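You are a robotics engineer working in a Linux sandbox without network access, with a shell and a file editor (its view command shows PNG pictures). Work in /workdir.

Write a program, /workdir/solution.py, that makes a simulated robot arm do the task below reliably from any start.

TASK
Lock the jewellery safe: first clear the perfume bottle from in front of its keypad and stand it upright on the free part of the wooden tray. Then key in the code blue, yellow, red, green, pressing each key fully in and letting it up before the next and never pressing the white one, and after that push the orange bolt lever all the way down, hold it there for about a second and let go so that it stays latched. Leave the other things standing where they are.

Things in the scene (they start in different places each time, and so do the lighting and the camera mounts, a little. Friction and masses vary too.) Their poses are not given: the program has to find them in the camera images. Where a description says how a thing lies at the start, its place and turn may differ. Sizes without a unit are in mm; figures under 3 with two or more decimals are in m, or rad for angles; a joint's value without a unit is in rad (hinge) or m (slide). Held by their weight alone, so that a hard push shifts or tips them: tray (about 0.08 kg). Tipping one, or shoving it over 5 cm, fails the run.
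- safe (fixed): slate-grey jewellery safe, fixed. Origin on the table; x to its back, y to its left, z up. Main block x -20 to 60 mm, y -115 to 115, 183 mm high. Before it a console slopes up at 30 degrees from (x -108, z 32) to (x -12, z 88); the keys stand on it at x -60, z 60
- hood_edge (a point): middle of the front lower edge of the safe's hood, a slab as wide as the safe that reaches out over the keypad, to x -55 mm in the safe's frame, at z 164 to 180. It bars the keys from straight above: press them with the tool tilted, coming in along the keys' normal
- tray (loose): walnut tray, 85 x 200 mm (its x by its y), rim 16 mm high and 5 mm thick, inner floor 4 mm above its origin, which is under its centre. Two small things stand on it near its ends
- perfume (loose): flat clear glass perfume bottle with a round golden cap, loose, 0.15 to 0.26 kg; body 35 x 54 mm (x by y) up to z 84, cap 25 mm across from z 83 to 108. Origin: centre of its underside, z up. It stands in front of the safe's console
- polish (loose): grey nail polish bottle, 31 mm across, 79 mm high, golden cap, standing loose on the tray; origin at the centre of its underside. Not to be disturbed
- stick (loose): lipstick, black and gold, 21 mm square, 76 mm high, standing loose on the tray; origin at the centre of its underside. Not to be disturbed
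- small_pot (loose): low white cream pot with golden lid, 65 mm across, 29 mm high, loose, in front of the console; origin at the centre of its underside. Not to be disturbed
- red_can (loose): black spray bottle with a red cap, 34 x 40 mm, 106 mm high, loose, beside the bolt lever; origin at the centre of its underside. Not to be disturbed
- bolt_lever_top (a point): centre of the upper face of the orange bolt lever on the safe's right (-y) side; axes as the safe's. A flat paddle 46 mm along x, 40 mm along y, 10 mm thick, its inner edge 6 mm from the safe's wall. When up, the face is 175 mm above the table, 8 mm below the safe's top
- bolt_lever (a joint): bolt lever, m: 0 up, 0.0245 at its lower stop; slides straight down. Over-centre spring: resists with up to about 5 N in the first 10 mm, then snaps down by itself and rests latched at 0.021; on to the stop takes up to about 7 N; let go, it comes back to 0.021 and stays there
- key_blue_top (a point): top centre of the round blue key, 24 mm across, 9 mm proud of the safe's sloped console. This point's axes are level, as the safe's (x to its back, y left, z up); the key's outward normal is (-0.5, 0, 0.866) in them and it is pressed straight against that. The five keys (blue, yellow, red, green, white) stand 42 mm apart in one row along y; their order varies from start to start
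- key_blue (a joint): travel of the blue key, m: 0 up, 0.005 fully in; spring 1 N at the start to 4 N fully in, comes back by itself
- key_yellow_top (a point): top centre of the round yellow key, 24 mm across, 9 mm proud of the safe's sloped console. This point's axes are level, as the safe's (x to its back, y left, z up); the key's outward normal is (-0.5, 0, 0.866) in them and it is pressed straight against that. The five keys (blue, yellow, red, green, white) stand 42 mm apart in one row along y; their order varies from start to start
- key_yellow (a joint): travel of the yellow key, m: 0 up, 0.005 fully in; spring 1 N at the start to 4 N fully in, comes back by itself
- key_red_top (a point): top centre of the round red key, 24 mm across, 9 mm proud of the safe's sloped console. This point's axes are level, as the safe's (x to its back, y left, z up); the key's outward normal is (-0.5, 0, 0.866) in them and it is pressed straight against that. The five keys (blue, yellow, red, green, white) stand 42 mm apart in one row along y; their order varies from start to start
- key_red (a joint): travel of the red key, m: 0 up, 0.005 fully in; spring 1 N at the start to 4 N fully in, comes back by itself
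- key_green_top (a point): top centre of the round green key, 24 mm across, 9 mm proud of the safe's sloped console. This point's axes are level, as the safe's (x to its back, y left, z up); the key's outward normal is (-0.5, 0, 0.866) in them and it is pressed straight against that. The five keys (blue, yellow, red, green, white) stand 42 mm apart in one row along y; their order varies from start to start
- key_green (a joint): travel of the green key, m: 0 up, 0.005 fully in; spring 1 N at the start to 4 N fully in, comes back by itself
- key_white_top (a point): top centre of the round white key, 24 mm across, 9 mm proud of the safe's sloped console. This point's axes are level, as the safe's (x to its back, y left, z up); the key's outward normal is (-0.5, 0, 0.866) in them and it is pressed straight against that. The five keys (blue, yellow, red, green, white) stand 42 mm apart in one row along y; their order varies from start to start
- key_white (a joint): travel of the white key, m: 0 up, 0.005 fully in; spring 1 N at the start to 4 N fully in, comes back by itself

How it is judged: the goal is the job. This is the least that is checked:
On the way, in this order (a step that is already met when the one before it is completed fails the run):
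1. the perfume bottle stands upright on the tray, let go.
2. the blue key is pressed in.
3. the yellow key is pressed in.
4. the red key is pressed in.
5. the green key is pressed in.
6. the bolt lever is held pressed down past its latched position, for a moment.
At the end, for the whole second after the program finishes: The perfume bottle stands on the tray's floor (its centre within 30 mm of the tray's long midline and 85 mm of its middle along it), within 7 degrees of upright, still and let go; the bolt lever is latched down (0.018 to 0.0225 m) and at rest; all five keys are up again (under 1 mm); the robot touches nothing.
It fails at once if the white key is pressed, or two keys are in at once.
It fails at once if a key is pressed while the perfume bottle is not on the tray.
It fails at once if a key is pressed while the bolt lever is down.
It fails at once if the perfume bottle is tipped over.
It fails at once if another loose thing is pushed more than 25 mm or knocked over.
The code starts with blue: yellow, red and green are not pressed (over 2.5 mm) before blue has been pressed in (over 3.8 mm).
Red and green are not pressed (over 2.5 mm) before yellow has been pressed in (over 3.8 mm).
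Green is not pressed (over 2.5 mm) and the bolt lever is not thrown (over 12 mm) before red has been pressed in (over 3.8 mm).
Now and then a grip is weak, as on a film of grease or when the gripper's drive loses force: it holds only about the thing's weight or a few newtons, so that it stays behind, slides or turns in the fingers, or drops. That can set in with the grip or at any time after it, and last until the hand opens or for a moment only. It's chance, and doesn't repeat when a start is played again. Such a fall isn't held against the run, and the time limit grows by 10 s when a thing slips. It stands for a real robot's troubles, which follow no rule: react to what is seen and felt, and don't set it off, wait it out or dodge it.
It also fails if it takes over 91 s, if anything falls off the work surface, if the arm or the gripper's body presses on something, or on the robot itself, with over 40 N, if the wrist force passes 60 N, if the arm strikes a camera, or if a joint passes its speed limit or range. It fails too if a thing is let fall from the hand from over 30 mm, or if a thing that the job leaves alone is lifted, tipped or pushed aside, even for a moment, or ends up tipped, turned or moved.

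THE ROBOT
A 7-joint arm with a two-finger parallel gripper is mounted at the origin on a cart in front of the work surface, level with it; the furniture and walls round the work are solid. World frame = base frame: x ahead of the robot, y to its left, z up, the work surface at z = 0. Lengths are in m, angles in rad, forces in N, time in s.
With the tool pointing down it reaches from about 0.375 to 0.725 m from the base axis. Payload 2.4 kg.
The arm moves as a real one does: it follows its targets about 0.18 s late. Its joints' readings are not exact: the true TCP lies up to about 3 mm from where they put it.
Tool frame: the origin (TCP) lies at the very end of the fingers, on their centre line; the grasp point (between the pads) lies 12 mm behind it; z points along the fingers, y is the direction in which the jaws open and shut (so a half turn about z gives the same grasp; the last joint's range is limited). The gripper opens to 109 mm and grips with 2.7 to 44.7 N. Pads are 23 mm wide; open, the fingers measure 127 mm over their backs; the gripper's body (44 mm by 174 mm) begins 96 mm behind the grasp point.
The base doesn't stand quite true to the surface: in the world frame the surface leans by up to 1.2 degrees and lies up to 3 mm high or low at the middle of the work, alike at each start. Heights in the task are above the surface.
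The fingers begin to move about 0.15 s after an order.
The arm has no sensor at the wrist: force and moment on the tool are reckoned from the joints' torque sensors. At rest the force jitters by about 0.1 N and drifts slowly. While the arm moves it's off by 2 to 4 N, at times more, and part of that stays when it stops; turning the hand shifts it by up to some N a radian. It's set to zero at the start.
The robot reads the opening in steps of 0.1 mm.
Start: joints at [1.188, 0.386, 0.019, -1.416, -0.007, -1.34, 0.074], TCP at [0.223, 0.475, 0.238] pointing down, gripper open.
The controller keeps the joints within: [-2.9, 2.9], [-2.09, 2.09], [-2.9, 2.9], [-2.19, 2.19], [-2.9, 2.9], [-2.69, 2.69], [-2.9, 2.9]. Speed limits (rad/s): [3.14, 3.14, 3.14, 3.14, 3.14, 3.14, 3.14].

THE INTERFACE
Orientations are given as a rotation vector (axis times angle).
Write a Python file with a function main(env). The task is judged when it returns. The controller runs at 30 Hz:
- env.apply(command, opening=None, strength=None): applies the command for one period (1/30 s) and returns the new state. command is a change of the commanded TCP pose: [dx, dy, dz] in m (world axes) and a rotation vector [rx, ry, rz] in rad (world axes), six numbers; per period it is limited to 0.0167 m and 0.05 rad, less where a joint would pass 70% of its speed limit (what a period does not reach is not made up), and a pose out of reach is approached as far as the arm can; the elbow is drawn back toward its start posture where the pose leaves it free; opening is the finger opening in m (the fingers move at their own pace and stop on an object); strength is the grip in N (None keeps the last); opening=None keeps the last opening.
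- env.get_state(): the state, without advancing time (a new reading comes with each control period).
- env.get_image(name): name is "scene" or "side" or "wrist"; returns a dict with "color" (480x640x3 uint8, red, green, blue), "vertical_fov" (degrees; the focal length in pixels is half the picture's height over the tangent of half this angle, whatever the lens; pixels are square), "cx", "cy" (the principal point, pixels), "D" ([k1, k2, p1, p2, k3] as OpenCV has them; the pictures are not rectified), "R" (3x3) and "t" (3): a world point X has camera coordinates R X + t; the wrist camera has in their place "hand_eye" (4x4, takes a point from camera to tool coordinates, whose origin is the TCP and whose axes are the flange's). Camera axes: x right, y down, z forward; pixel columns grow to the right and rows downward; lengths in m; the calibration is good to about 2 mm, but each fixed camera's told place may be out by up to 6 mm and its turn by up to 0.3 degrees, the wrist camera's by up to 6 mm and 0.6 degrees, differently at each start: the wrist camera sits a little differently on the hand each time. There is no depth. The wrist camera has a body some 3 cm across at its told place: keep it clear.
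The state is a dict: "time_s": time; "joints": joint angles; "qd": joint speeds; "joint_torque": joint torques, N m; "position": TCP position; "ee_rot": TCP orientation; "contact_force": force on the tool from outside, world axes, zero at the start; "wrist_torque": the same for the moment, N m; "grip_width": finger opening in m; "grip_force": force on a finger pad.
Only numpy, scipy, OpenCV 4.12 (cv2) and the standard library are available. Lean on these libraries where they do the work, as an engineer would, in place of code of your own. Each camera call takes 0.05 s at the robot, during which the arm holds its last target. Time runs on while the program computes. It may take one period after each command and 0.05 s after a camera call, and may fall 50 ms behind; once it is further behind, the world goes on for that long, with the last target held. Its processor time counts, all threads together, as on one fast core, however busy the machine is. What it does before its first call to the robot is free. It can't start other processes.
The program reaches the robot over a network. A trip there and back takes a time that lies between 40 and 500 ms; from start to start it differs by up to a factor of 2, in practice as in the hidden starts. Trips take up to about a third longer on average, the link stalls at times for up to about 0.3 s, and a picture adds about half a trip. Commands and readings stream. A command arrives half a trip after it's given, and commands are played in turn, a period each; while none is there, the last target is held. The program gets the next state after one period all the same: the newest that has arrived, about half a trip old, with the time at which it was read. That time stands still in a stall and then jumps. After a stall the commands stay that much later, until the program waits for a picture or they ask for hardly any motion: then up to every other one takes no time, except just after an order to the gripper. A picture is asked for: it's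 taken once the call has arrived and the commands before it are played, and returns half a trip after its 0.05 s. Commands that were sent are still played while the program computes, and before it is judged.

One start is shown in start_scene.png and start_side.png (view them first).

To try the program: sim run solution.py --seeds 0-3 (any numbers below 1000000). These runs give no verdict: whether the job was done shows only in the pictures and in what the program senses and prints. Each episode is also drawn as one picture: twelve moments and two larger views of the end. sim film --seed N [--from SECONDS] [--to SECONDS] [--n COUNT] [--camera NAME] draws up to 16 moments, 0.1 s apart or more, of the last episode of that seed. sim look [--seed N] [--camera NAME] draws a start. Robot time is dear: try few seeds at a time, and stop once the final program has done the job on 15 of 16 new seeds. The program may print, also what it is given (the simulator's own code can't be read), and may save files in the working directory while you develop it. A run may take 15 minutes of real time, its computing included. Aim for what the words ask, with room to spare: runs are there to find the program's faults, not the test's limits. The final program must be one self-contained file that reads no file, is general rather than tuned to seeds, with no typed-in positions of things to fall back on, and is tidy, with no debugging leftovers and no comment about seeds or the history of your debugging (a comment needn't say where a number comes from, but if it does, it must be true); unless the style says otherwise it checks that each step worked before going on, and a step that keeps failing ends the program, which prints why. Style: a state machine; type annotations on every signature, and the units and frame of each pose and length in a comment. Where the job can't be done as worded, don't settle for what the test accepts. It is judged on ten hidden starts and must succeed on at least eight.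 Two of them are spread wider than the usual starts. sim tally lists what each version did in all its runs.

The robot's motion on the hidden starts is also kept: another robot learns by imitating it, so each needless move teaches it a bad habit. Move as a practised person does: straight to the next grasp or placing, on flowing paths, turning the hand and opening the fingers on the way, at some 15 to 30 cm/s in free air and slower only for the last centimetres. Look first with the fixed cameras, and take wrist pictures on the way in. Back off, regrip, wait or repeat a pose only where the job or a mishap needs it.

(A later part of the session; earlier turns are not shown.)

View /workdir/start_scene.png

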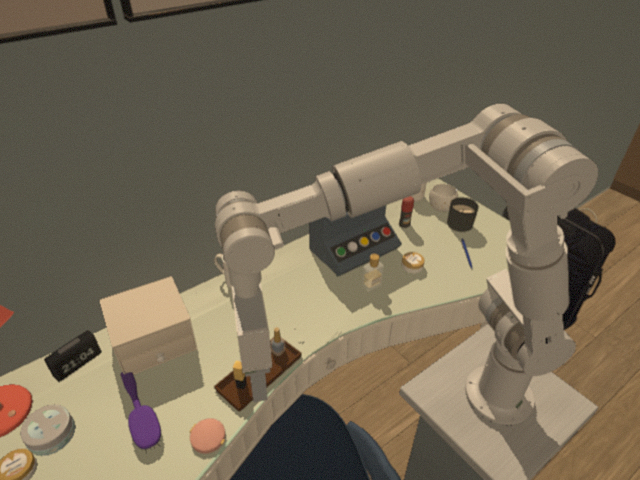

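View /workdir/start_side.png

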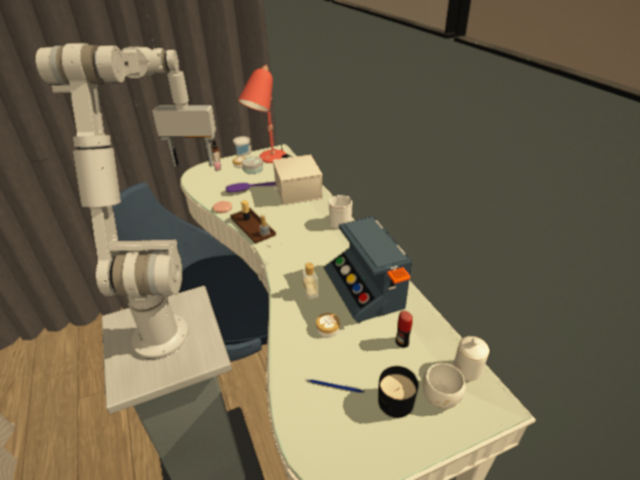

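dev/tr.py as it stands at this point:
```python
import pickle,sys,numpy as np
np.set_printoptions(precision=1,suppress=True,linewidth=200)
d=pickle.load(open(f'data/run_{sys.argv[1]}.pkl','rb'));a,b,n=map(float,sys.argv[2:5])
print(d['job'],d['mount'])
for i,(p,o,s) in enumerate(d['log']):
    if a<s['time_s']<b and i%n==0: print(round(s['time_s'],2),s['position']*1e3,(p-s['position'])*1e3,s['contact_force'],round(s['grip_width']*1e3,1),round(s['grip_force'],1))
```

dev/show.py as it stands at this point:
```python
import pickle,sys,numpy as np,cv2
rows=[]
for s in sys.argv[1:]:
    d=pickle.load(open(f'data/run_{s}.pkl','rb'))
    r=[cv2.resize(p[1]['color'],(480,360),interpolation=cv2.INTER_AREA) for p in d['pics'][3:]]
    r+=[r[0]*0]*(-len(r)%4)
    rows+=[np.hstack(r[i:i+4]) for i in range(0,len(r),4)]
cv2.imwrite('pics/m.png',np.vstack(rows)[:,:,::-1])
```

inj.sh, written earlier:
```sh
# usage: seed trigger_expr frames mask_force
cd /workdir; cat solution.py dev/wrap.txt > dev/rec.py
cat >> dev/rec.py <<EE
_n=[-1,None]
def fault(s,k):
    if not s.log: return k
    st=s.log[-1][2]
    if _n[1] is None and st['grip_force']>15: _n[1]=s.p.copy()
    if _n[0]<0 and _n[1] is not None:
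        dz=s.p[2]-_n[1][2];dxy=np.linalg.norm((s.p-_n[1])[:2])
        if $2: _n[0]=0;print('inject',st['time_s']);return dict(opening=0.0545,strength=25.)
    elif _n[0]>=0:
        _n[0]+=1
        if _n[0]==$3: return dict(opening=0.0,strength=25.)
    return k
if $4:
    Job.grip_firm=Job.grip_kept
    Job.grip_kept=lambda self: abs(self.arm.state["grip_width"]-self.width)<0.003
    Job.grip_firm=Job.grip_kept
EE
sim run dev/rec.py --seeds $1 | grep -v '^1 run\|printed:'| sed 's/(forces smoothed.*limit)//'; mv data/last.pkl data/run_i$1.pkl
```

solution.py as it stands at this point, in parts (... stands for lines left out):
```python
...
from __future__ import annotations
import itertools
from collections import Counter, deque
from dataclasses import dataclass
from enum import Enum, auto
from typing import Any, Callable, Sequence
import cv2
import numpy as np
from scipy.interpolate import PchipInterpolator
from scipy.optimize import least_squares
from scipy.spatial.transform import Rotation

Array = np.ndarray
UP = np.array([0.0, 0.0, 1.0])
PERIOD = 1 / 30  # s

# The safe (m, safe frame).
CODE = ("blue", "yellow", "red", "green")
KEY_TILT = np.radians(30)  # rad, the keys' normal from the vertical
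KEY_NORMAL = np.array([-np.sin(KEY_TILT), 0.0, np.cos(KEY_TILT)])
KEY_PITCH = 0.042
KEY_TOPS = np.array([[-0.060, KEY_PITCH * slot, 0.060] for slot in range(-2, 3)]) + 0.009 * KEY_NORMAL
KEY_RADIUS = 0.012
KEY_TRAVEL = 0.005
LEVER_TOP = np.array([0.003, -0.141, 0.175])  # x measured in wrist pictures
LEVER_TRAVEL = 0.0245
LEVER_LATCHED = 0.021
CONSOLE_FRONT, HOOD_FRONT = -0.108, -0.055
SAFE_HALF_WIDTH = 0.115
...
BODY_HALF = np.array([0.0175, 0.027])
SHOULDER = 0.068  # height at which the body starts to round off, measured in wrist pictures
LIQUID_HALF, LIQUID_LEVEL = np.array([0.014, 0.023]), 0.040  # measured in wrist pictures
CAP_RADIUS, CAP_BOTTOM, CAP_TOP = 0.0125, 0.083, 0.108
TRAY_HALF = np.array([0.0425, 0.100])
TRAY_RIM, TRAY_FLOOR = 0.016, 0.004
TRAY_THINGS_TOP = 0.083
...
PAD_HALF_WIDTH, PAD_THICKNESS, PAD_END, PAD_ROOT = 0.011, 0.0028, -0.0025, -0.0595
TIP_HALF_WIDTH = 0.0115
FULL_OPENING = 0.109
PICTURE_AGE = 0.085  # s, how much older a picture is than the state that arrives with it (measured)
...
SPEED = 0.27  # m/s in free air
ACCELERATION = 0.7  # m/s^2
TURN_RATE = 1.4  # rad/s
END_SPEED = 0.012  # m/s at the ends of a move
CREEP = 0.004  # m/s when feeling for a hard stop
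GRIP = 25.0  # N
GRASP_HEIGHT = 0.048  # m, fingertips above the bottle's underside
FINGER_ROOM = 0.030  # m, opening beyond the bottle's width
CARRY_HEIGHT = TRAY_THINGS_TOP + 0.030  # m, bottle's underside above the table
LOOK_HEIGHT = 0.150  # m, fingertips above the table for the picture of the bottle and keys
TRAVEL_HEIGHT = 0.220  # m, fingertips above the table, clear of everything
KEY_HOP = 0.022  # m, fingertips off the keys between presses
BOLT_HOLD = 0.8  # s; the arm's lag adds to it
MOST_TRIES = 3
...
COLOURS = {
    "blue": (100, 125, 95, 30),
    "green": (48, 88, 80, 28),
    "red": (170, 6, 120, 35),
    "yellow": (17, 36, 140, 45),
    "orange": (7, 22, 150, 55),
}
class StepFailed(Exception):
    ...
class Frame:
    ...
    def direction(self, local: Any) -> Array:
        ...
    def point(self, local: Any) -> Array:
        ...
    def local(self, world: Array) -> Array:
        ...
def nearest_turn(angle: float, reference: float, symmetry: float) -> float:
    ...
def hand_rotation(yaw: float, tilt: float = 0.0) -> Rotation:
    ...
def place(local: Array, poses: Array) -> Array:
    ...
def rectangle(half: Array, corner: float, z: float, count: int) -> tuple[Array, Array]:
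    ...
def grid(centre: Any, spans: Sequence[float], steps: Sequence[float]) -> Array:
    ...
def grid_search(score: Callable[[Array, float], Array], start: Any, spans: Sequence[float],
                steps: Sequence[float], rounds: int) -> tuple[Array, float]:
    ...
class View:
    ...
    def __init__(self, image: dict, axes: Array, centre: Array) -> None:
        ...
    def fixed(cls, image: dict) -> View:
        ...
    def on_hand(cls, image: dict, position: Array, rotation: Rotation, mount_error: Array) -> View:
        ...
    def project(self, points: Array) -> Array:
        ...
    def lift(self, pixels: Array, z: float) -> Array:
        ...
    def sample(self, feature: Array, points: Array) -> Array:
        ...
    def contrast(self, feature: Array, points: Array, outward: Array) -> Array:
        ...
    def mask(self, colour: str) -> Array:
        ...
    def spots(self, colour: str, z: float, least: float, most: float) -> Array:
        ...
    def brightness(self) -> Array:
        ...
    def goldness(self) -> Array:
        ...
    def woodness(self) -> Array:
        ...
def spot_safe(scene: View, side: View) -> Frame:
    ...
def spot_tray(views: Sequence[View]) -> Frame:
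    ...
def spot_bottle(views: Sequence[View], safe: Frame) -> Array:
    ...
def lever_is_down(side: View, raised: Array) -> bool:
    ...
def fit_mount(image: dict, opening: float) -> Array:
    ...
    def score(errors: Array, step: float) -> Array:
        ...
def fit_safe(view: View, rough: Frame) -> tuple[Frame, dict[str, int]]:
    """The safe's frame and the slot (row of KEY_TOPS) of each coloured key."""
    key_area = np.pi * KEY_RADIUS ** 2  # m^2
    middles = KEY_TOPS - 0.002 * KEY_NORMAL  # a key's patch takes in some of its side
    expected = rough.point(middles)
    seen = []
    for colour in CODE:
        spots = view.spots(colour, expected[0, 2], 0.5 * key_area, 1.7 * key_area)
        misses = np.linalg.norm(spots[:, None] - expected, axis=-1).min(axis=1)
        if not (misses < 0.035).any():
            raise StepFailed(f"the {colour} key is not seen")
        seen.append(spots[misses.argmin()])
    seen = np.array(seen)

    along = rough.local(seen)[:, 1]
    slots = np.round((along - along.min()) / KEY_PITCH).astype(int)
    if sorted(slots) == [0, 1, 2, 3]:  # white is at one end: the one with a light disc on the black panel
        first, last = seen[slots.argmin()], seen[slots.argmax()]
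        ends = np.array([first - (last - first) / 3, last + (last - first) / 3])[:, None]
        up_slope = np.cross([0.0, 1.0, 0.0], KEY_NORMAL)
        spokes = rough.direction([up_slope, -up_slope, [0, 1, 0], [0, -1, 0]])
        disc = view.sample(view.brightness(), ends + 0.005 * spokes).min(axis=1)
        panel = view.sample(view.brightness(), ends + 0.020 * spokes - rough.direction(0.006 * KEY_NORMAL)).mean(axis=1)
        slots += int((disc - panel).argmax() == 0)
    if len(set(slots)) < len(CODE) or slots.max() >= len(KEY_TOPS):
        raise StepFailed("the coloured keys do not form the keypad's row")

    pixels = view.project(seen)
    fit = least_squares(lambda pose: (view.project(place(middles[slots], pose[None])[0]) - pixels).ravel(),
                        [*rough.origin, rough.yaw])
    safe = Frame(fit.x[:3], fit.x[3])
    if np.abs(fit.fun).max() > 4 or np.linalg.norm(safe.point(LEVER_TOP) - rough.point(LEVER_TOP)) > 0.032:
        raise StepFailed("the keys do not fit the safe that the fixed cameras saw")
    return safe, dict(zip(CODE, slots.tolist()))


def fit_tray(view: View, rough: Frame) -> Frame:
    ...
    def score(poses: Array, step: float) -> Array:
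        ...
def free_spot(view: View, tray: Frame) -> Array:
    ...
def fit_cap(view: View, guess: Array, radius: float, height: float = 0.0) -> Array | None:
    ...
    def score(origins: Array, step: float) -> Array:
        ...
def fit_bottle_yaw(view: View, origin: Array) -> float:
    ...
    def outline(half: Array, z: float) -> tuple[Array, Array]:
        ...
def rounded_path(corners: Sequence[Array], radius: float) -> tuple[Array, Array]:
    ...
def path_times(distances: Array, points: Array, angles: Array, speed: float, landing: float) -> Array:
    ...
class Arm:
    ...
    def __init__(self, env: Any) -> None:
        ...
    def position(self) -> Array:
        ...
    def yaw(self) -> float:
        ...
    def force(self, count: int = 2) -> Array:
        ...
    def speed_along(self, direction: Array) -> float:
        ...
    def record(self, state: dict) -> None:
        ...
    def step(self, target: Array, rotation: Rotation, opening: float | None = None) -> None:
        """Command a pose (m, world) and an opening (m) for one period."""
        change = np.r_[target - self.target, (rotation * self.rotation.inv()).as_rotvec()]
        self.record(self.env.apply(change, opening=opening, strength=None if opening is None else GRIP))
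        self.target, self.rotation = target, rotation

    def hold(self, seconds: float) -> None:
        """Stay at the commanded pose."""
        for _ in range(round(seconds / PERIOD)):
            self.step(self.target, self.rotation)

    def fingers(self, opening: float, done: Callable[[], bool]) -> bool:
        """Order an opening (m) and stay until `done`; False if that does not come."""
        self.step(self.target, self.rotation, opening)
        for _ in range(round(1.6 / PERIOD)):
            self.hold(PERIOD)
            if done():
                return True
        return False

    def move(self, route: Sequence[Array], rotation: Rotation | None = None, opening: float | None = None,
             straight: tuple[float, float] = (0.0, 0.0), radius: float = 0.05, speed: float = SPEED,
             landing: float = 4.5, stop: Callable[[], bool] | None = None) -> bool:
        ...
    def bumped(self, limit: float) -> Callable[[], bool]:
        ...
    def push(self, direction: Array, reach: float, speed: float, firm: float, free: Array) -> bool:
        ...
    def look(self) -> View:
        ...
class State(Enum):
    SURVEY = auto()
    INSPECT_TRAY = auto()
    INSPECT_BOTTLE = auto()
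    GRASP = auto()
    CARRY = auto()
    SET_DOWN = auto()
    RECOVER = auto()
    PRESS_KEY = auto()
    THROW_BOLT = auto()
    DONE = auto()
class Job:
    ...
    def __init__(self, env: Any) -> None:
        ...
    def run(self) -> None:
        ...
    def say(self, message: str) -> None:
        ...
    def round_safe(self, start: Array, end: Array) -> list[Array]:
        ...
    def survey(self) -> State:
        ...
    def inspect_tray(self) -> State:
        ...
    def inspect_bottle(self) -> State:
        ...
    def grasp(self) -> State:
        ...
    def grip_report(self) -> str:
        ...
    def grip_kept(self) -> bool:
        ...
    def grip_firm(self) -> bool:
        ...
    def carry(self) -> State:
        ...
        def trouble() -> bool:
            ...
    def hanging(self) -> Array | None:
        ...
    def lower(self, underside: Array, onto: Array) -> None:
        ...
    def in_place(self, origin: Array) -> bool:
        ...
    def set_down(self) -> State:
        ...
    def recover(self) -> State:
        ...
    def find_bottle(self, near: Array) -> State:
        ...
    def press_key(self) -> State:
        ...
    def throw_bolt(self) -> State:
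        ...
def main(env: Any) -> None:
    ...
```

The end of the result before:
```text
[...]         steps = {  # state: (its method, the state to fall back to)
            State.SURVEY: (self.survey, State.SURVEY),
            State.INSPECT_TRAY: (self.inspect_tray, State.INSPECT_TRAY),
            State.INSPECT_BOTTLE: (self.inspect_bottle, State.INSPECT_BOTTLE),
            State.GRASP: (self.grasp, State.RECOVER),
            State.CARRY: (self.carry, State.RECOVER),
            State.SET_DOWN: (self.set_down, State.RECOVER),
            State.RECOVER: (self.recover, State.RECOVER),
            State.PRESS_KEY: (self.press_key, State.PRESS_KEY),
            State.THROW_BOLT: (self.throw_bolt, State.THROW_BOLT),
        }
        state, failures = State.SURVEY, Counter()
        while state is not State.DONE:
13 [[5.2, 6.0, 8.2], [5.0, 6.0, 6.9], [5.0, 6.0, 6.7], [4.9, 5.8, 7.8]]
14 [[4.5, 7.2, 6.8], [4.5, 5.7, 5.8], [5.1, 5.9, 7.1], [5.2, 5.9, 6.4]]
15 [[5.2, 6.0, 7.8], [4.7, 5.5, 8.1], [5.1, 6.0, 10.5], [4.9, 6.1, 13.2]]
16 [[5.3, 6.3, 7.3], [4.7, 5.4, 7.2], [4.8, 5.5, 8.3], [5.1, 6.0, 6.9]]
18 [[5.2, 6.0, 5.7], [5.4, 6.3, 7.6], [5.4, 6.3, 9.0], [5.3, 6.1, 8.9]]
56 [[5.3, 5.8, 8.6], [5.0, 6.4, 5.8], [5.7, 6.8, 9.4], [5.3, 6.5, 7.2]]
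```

```bash
cd /workdir; python3 - <<'E'
s=open('solution.py').read()
def rep(a,b):
    global s
    assert s.count(a)==1,a
    s=s.replace(a,b)
rep('''        """Command a pose (m, world) and an opening (m) for one period."""
''','''        """Command a pose (m, world), as far as one period allows, and an opening (m)."""
        shift = target - self.target
        target = self.target + shift * min(1.0, LONGEST_STEP / max(np.linalg.norm(shift), 1e-9))
''')
rep("PERIOD = 1 / 30  # s\n","PERIOD = 1 / 30  # s\nLONGEST_STEP = 0.016  # m a period, just within the controller's limit\n")
rep('''done: Callable[[], bool]) -> bool:
        """Order an opening (m) and stay until `done`; False if that does not come."""''','''done: Callable[[], bool]) -> None:
        """Order an opening (m) and stay until `done`, or as long as the fingers can need."""''')
rep("""            if done():
                return True
        return False
""","""            if done():
                break
""")
rep("""        panel = view.sample(view.brightness(), ends + 0.020 * spokes - rough.direction(0.006 * KEY_NORMAL)).mean(axis=1)
""","""        around = ends + 0.020 * spokes - rough.direction(0.006 * KEY_NORMAL)
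        panel = view.sample(view.brightness(), around).mean(axis=1)
""")
open('solution.py','w').write(s)
E
awk 'length>120' solution.py; md5sum solution.py; sim run solution.py --seeds 100-107 | grep -v printed | sed 's/(forces smoothed.*limit)//'
```

```text
2994b3f8595b0c792f5b64c57804084b  solution.py
seed 100: ran (30.47 s)
  peaks : {'wrist_N': 27.14, 'joint_speed': 0.39}
     11.8 s  the bottle stands on the tray, -2.8 mm from its midline
     16.6 s  the blue key bottomed -0.4 mm from where expected
     18.6 s  the yellow key bottomed +0.4 mm from where expected
     21.0 s  the red key bottomed -0.9 mm from where expected
     23.1 s  the green key bottomed +1.5 mm from where expected
     28.9 s  the lever stopped 26.1 mm down and stays latched
     28.9 s  the safe is locked
seed 101: ran (30.48 s)
  peaks : {'wrist_N': 20.67, 'joint_speed': 0.36}
     12.0 s  the bottle stands on the tray, +0.1 mm from its midline
     16.6 s  the blue key bottomed -0.2 mm from where expected
     18.8 s  the yellow key bottomed +0.5 mm from where expected
     21.0 s  the red key bottomed -0.3 mm from where expected
     23.1 s  the green key bottomed +0.5 mm from where expected
     28.7 s  the lever stopped 25.9 mm down and stays latched
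     28.7 s  the safe is locked
seed 102: ran (30.42 s)
  peaks : {'wrist_N': 20.14, 'joint_speed': 0.46}
     11.2 s  the bottle stands on the tray, -1.8 mm from its midline
     15.6 s  the blue key bottomed +0.5 mm from where expected
     18.6 s  the yellow key bottomed -0.7 mm from where expected
     21.1 s  the red key bottomed +0.5 mm from where expected
     23.4 s  the green key bottomed -0.2 mm from where expected
     28.9 s  the lever stopped 25.7 mm down and stays latched
     28.9 s  the safe is locked
seed 103: ran (29.85 s)
  peaks : {'wrist_N': 20.33, 'joint_speed': 0.26}
     12.0 s  the bottle stands on the tray, +2.1 mm from its midline
     16.2 s  the blue key bottomed +0.2 mm from where expected
     18.5 s  the yellow key bottomed -0.4 mm from where expected
     20.7 s  the red key bottomed -0.3 mm from where expected
     22.9 s  the green key bottomed -0.3 mm from where expected
     28.4 s  the lever stopped 24.8 mm down and stays latched
     28.4 s  the safe is locked
seed 104: ran (28.32 s)
  peaks : {'wrist_N': 25.16, 'joint_speed': 0.42}
     10.6 s  the bottle stands on the tray, -1.0 mm from its midline
     14.7 s  the blue key bottomed +0.6 mm from where expected
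     17.4 s  the yellow key bottomed -1.3 mm from where expected
     19.4 s  the red key bottomed +0.6 mm from where expected
     21.2 s  the green key bottomed +0.3 mm from where expected
     26.8 s  the lever stopped 26.5 mm down and stays latched
     26.8 s  the safe is locked
seed 105: ran (30.59 s)
  peaks : {'wrist_N': 27.22, 'joint_speed': 0.36}
     10.8 s  the bottle stands on the tray, +1.0 mm from its midline
     15.5 s  the blue key bottomed +0.1 mm from where expected
     18.2 s  the yellow key bottomed +0.5 mm from where expected
     20.5 s  the red key bottomed -0.1 mm from where expected
     22.9 s  the green key bottomed -0.2 mm from where expected
     28.9 s  the lever stopped 25.9 mm down and stays latched
     28.9 s  the safe is locked
seed 106: ran (28.62 s)
  peaks : {'wrist_N': 29.12, 'joint_speed': 0.39}
     11.2 s  the bottle stands on the tray, +0.8 mm from its midline
     14.8 s  the blue key bottomed +1.6 mm from where expected
     17.6 s  the yellow key bottomed -1.7 mm from where expected
     19.6 s  the red key bottomed +0.9 mm from where expected
     21.7 s  the green key bottomed -0.5 mm from where expected
     27.1 s  the lever stopped 25.7 mm down and stays latched
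     27.1 s  the safe is locked
seed 107: ran (28.75 s)
  peaks : {'wrist_N': 19.58, 'joint_speed': 0.36}
     11.3 s  the bottle stands on the tray, -1.5 mm from its midline
     15.4 s  the blue key bottomed +0.5 mm from where expected
     17.3 s  the yellow key bottomed +0.3 mm from where expected
     19.5 s  the red key bottomed -0.4 mm from where expected
     21.6 s  the green key bottomed +0.7 mm from where expected
     27.3 s  the lever stopped 26.8 mm down and stays latched
     27.3 s  the safe is locked
seed 100 drawn, picture: /workdir/pics/film_99_100.png
seed 101 drawn, picture: /workdir/pics/film_99_101.png
seed 102 drawn, picture: /workdir/pics/film_99_102.png
seed 103 drawn, picture: /workdir/pics/film_99_103.png
seed 104 drawn, picture: /workdir/pics/film_99_104.png
seed 105 drawn, picture: /workdir/pics/film_99_105.png
seed 106 drawn, picture: /workdir/pics/film_99_106.png
seed 107 drawn, picture: /workdir/pics/film_99_107.png
8 run
```

```bash
cd /workdir; sim run solution.py --seeds 108-115 | grep -v printed | sed 's/(forces smoothed.*limit)//'; sim film --seed 100 --from 4.5 --to 14 --n 16 --camera side
```

View /workdir/pics/film_99_100.png

```text
seed 108: ran (28.97 s)
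  peaks : {'wrist_N': 25.83, 'joint_speed': 0.43}
     11.1 s  the bottle stands on the tray, -0.7 mm from its midline
     15.0 s  the blue key bottomed +1.0 mm from where expected
     17.8 s  the yellow key bottomed -1.4 mm from where expected
     19.8 s  the red key bottomed +0.5 mm from where expected
     22.2 s  the green key bottomed -1.0 mm from where expected
     27.4 s  the lever stopped 25.5 mm down and stays latched
     27.4 s  the safe is locked
seed 109: ran (31.6 s)
  peaks : {'wrist_N': 25.31, 'joint_speed': 0.38}
     13.0 s  the bottle stands on the tray, -1.3 mm from its midline
     17.4 s  the blue key bottomed +0.4 mm from where expected
     20.1 s  the yellow key bottomed -1.4 mm from where expected
     22.3 s  the red key bottomed -0.4 mm from where expected
     24.4 s  the green key bottomed +0.9 mm from where expected
     30.0 s  the lever stopped 26.1 mm down and stays latched
     30.0 s  the safe is locked
seed 110: ran (28.57 s)
  peaks : {'wrist_N': 26.81, 'joint_speed': 0.42}
     11.3 s  the bottle stands on the tray, +0.9 mm from its midline
     15.1 s  the blue key bottomed +1.0 mm from where expected
     17.3 s  the yellow key bottomed -0.3 mm from where expected
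     19.4 s  the red key bottomed -0.3 mm from where expected
     21.6 s  the green key bottomed -0.3 mm from where expected
     26.9 s  the lever stopped 25.7 mm down and stays latched
     26.9 s  the safe is locked
seed 111: ran (30.97 s)
  peaks : {'wrist_N': 26.62, 'joint_speed': 0.34}
     11.9 s  the bottle stands on the tray, +1.1 mm from its midline
     16.4 s  the blue key bottomed -0.3 mm from where expected
     18.8 s  the yellow key bottomed -0.3 mm from where expected
     21.1 s  the red key bottomed +0.6 mm from where expected
     23.6 s  the green key bottomed -0.4 mm from where expected
     29.3 s  the lever stopped 26.6 mm down and stays latched
     29.3 s  the safe is locked
seed 112: ran (27.72 s, 0.05 s of it while the program computed)
  peaks : {'wrist_N': 23.11, 'joint_speed': 0.4}
     10.5 s  the bottle stands on the tray, +0.1 mm from its midline
     14.2 s  the blue key bottomed +0.1 mm from where expected
     16.4 s  the yellow key bottomed -0.4 mm from where expected
     18.3 s  the red key bottomed -0.1 mm from where expected
     20.4 s  the green key bottomed +0.7 mm from where expected
     26.1 s  the lever stopped 26.6 mm down and stays latched
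     26.1 s  the safe is locked
seed 113: ran (31.22 s)
  peaks : {'wrist_N': 22.81, 'joint_speed': 0.35}
     12.3 s  the bottle stands on the tray, -0.3 mm from its midline
     16.6 s  the blue key bottomed +0.4 mm from where expected
     18.7 s  the yellow key bottomed +0.7 mm from where expected
     21.5 s  the red key bottomed -1.0 mm from where expected
     23.6 s  the green key bottomed +0.6 mm from where expected
     29.5 s  the lever stopped 26.5 mm down and stays latched
     29.5 s  the safe is locked
seed 114: ran (31.7 s)
  peaks : {'wrist_N': 20.94, 'joint_speed': 0.37}
     12.6 s  the bottle stands on the tray, -0.5 mm from its midline
     16.7 s  the blue key bottomed +0.6 mm from where expected
     19.4 s  the yellow key bottomed -1.0 mm from where expected
     21.6 s  the red key bottomed -0.3 mm from where expected
     23.7 s  the green key bottomed +0.6 mm from where expected
     29.9 s  the lever stopped 26.3 mm down and stays latched
     29.9 s  the safe is locked
seed 115: ran (30.12 s)
  peaks : {'wrist_N': 27.0, 'joint_speed': 0.31}
     11.7 s  the bottle stands on the tray, +2.0 mm from its midline
     16.4 s  the blue key bottomed -0.6 mm from where expected
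     18.4 s  the yellow key bottomed +0.9 mm from where expected
     20.4 s  the red key bottomed -0.4 mm from where expected
     22.9 s  the green key bottomed -0.9 mm from where expected
     28.6 s  the lever stopped 26.4 mm down and stays latched
     28.6 s  the safe is locked
seed 108 drawn, picture: /workdir/pics/film_107_108.png
seed 109 drawn, picture: /workdir/pics/film_107_109.png
seed 110 drawn, picture: /workdir/pics/film_107_110.png
seed 111 drawn, picture: /workdir/pics/film_107_111.png
seed 112 drawn, picture: /workdir/pics/film_107_112.png
seed 113 drawn, picture: /workdir/pics/film_107_113.png
seed 114 drawn, picture: /workdir/pics/film_107_114.png
seed 115 drawn, picture: /workdir/pics/film_107_115.png
8 run
picture: /workdir/pics/part_2_100.png
```

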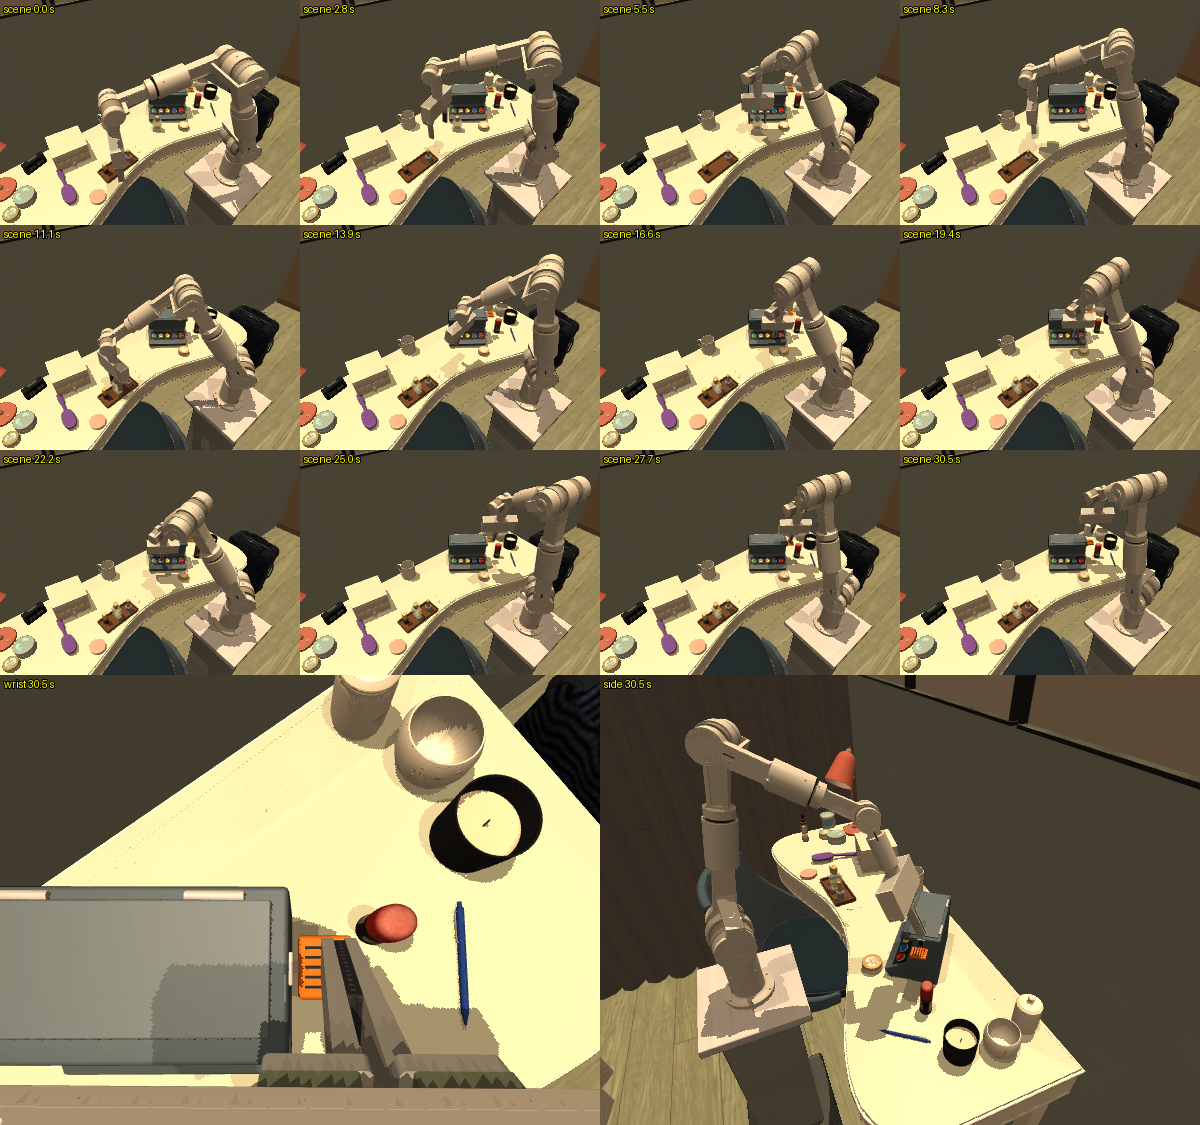

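```bash
cd /workdir; for s in $(seq 100 115); do sim film --seed $s --from 0 --to 99 --n 2 --camera side; done > dev/films.txt; head -2 dev/films.txt; python3 - <<'E'
import cv2,numpy as np
F=[l.split()[-1] for l in open('/workdir/dev/films.txt') if 'picture' in l];ims=[]
for f in F:
    im=cv2.imread(f);h,w=im.shape[:2];w=h*4//3
    if not ims:print(im.shape)
    c=[cv2.resize(im[int(.33*h):int(.78*h),i*w+int(.33*w):i*w+int(.72*w)],(250,216),interpolation=cv2.INTER_CUBIC) for i in(0,1)]
    t=np.hstack(c);cv2.putText(t,f[-7:-4],(5,210),0,.6,(0,0,255),2);ims.append(t)
cv2.imwrite('/workdir/pics/m.png',np.vstack([np.hstack(ims[i:i+4]) for i in range(0,16,4)]))
E
bash dev/inj.sh 22 'dz>0.001' 12 True; sed 's/dict(opening=0.0545,strength=25.)/dict(opening=0.0,strength=6.)/' dev/inj.sh > dev/inj2.sh; bash dev/inj2.sh 23 'dz>0.001' 20 False; bash dev/inj.sh 24 'dxy>0.06' 1 False; md5sum solution.py
```

View /workdir/pics/m.png

```text
picture: /workdir/pics/part_3_100.png
picture: /workdir/pics/part_4_101.png
(450, 1200, 3)
seed 22: ran (34.31 s, 0.07 s of it while the program computed)
  peaks : {'wrist_N': 20.04, 'joint_speed': 0.38}
    inject 7.1083
      8.0 s  CARRY failed: the grip gave way (49 mm, 0 N)
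     16.6 s  the bottle stands on the tray, -0.9 mm from its midline
     21.1 s  the blue key bottomed -0.7 mm from where expected
     23.1 s  the yellow key bottomed -0.2 mm from where expected
     25.2 s  the red key bottomed +0.4 mm from where expected
     27.2 s  the green key bottomed -0.1 mm from where expected
     32.6 s  the lever stopped 25.8 mm down and stays latched
     32.6 s  the safe is locked
seed 22 drawn, picture: /workdir/pics/film_108_22.png
seed 23: ran (32.02 s)
  peaks : {'wrist_N': 23.04, 'joint_speed': 0.4}
    inject 6.3917
      6.5 s  CARRY failed: the grip gave way (53 mm, 6 N)
     15.2 s  the bottle stands on the tray, -1.3 mm from its midline
     19.0 s  the blue key bottomed -0.0 mm from where expected
     21.1 s  the yellow key bottomed -0.7 mm from where expected
     23.0 s  the red key bottomed +1.1 mm from where expected
     25.6 s  the green key bottomed -1.5 mm from where expected
     30.5 s  the lever stopped 24.8 mm down and stays latched
     30.5 s  the safe is locked
seed 23 drawn, picture: /workdir/pics/film_109_23.png
seed 24: ran (30.26 s)
  peaks : {'wrist_N': 21.54, 'joint_speed': 0.27}
    inject 7.7333
     12.1 s  the bottle stands on the tray, +0.8 mm from its midline
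     16.7 s  the blue key bottomed -0.5 mm from where expected
     18.7 s  the yellow key bottomed +0.1 mm from where expected
     20.9 s  the red key bottomed +0.4 mm from where expected
     23.1 s  the green key bottomed -0.1 mm from where expected
     28.7 s  the lever stopped 25.9 mm down and stays latched
     28.7 s  the safe is locked
seed 24 drawn, picture: /workdir/pics/film_110_24.png
2994b3f8595b0c792f5b64c57804084b  solution.py
```

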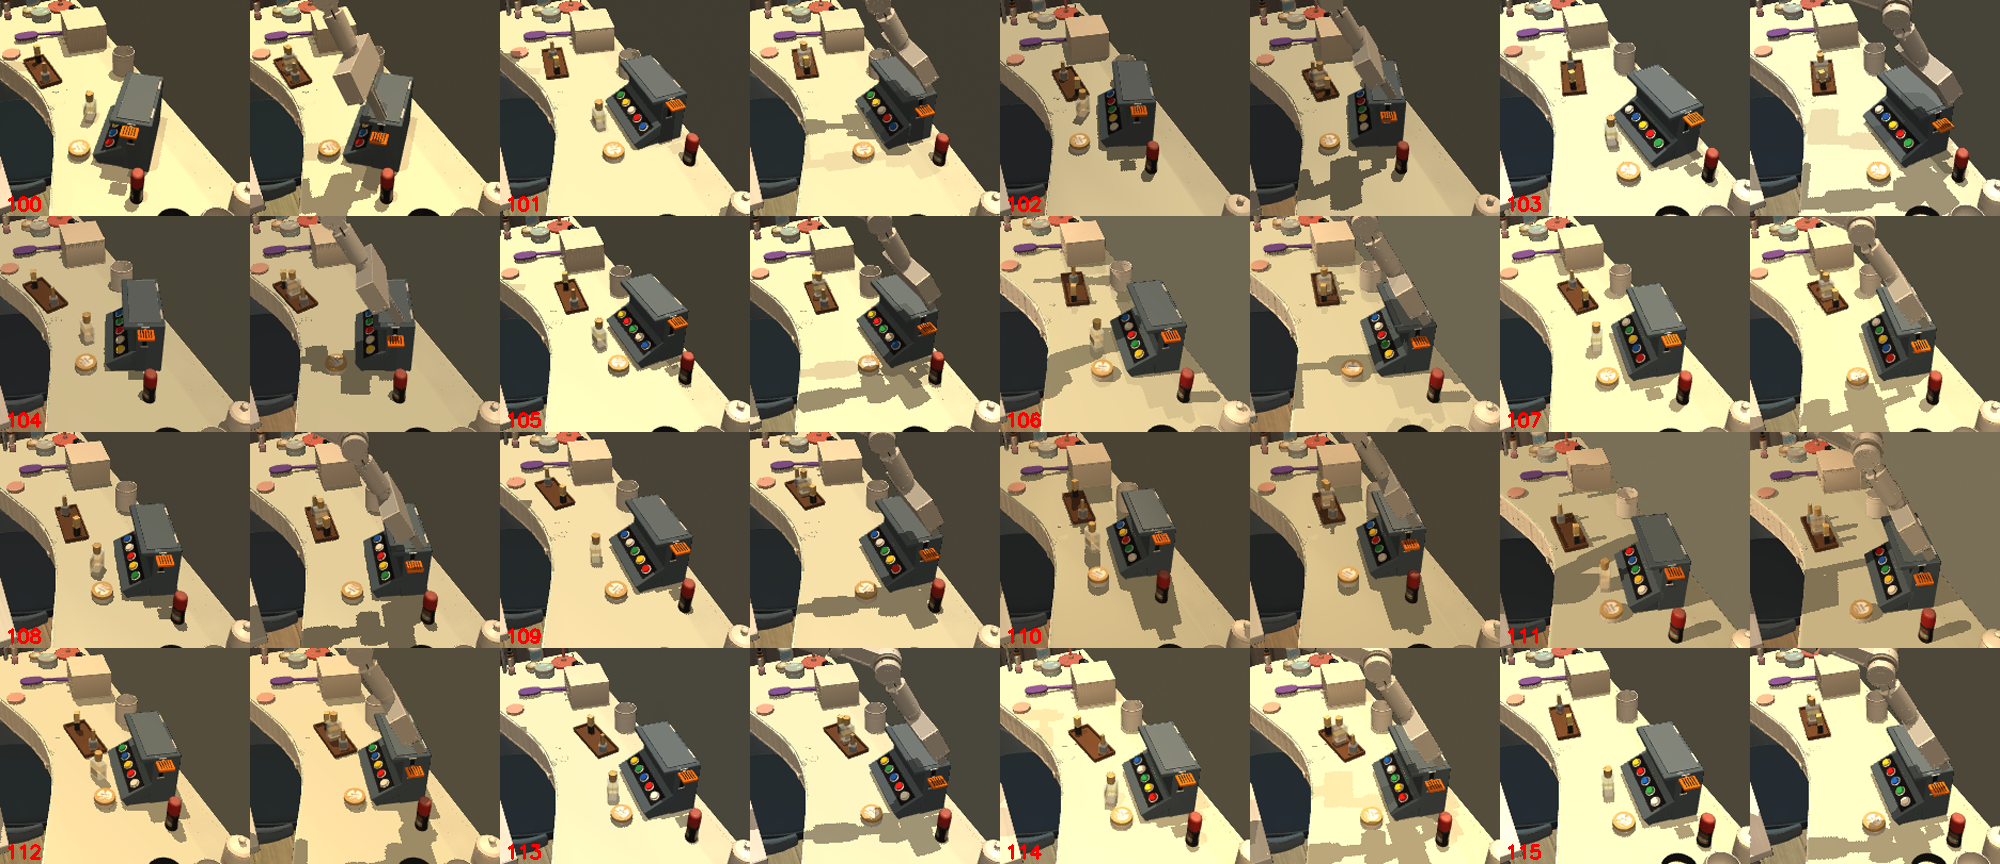

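```bash
cd /workdir; python3 dev/tr.py i24 7.8 8.5 1 | tail -n +2 | awk '{print $1,$(NF-1),$NF}' | tr '\n' ';'; echo; python3 dev/show.py i24; sim tally | tail -25; rm -rf __pycache__
```

View /workdir/pics/m.png

```text
7.83 53.0 24.6;7.87 53.0 24.6;7.89 53.0 24.6;7.93 53.0 24.6;7.97 53.0 24.6;8.0 53.0 24.6;8.03 53.6 0.4;8.07 53.0 1.0;8.1 52.4 25.0;8.12 52.4 25.0;8.17 52.4 25.0;8.18 52.4 25.0;8.23 52.4 25.0;8.27 52.4 25.0;8.3 52.4 25.0;8.33 52.4 25.0;8.37 52.4 25.0;8.4 52.4 25.0;8.43 52.4 25.0;8.46 52.4 25.0;8.49 52.4 25.0;
versions 1-2: 62 runs
version 3, dev/ex.py: 4 runs, on seeds 0,3,6,11; peak wrist force 36 N, highest fall 0 mm, largest shift of a thing to be left alone 0 mm
version 4, dev/rec.py: 2 runs, on seeds 0,3; peak wrist force 36 N, highest fall 0 mm, largest shift of a thing to be left alone 0 mm
version 5, dev/rec.py: 6 runs, on seeds 1-6; peak wrist force 63 N, highest fall 0 mm, largest shift of a thing to be left alone 0 mm
version 6, dev/rec.py: 8 runs, on seeds 1,4,7-12; peak wrist force 35 N, highest fall 0 mm, largest shift of a thing to be left alone 0 mm
version 7, dev/rec.py: 5 runs, on seeds 13-16,18; peak wrist force 26 N, highest fall 0 mm, largest shift of a thing to be left alone 0 mm
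version 8, dev/rec.py: 2 runs, on seeds 14,56; peak wrist force 21 N, highest fall 0 mm, largest shift of a thing to be left alone 0 mm
version 9, dev/rec.py: 1 runs, on seeds 20; peak wrist force 25 N, highest fall 0 mm, largest shift of a thing to be left alone 0 mm
version 10, dev/rec.py: 1 runs, on seeds 21; peak wrist force 4 N, highest fall 88 mm, largest shift of a thing to be left alone 0 mm
version 11, solution.py as it stands: 16 runs, on seeds 100-115; peak wrist force 29 N, highest fall 0 mm, largest shift of a thing to be left alone 0 mm
version 12, dev/rec.py: 1 runs, on seeds 22; peak wrist force 20 N, highest fall 0 mm, largest shift of a thing to be left alone 0 mm
version 13, dev/rec.py: 1 runs, on seeds 23; peak wrist force 23 N, highest fall 0 mm, largest shift of a thing to be left alone 0 mm
version 14, dev/rec.py: 1 runs, on seeds 24; peak wrist force 22 N, highest fall 0 mm, largest shift of a thing to be left alone 0 mm
```

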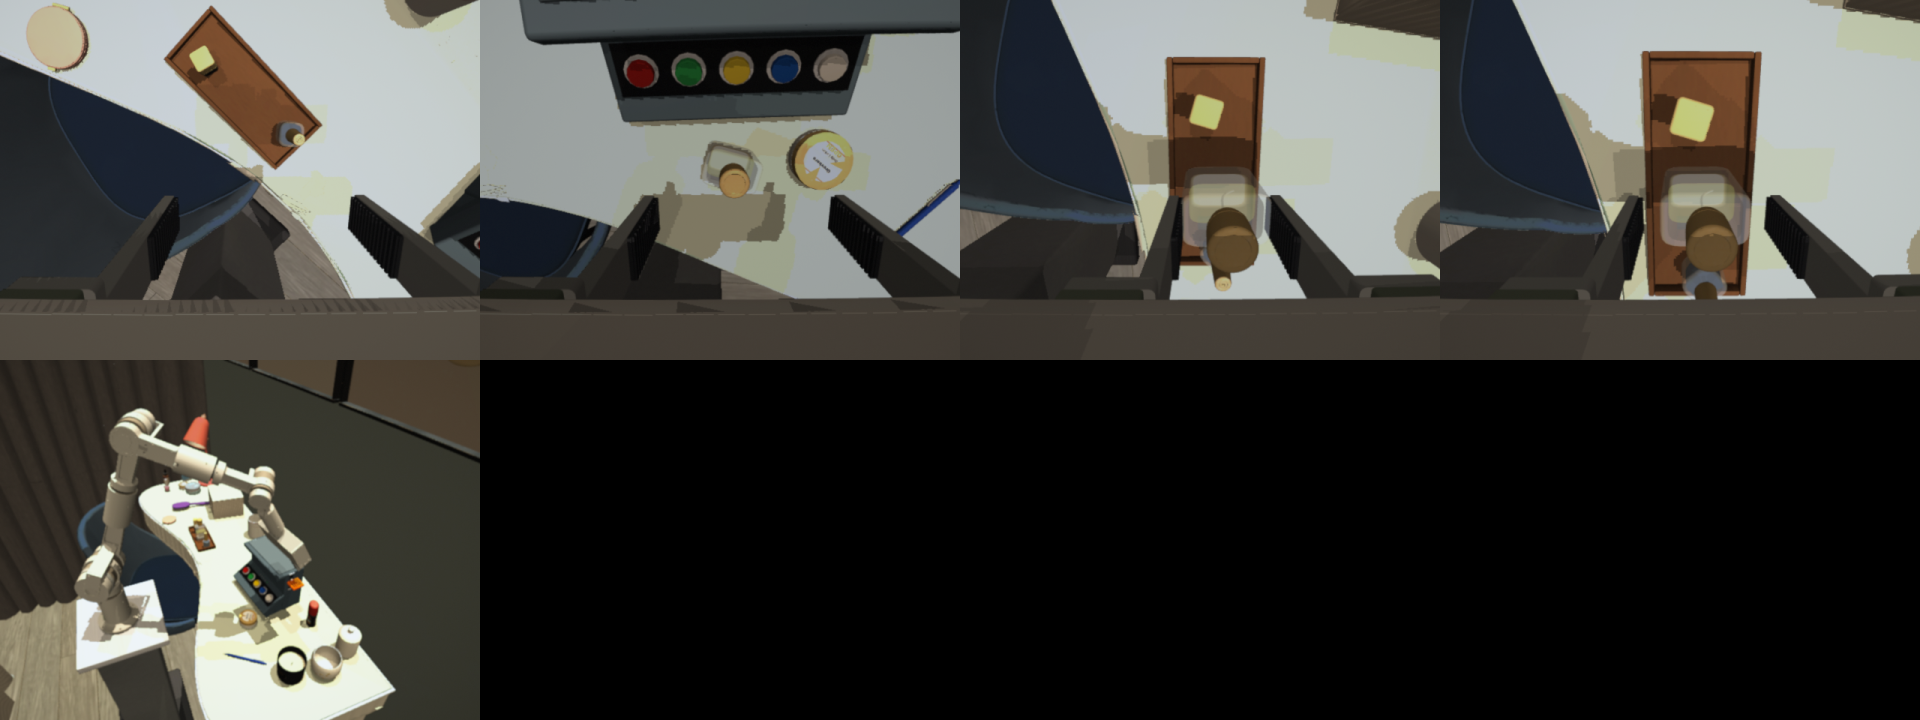

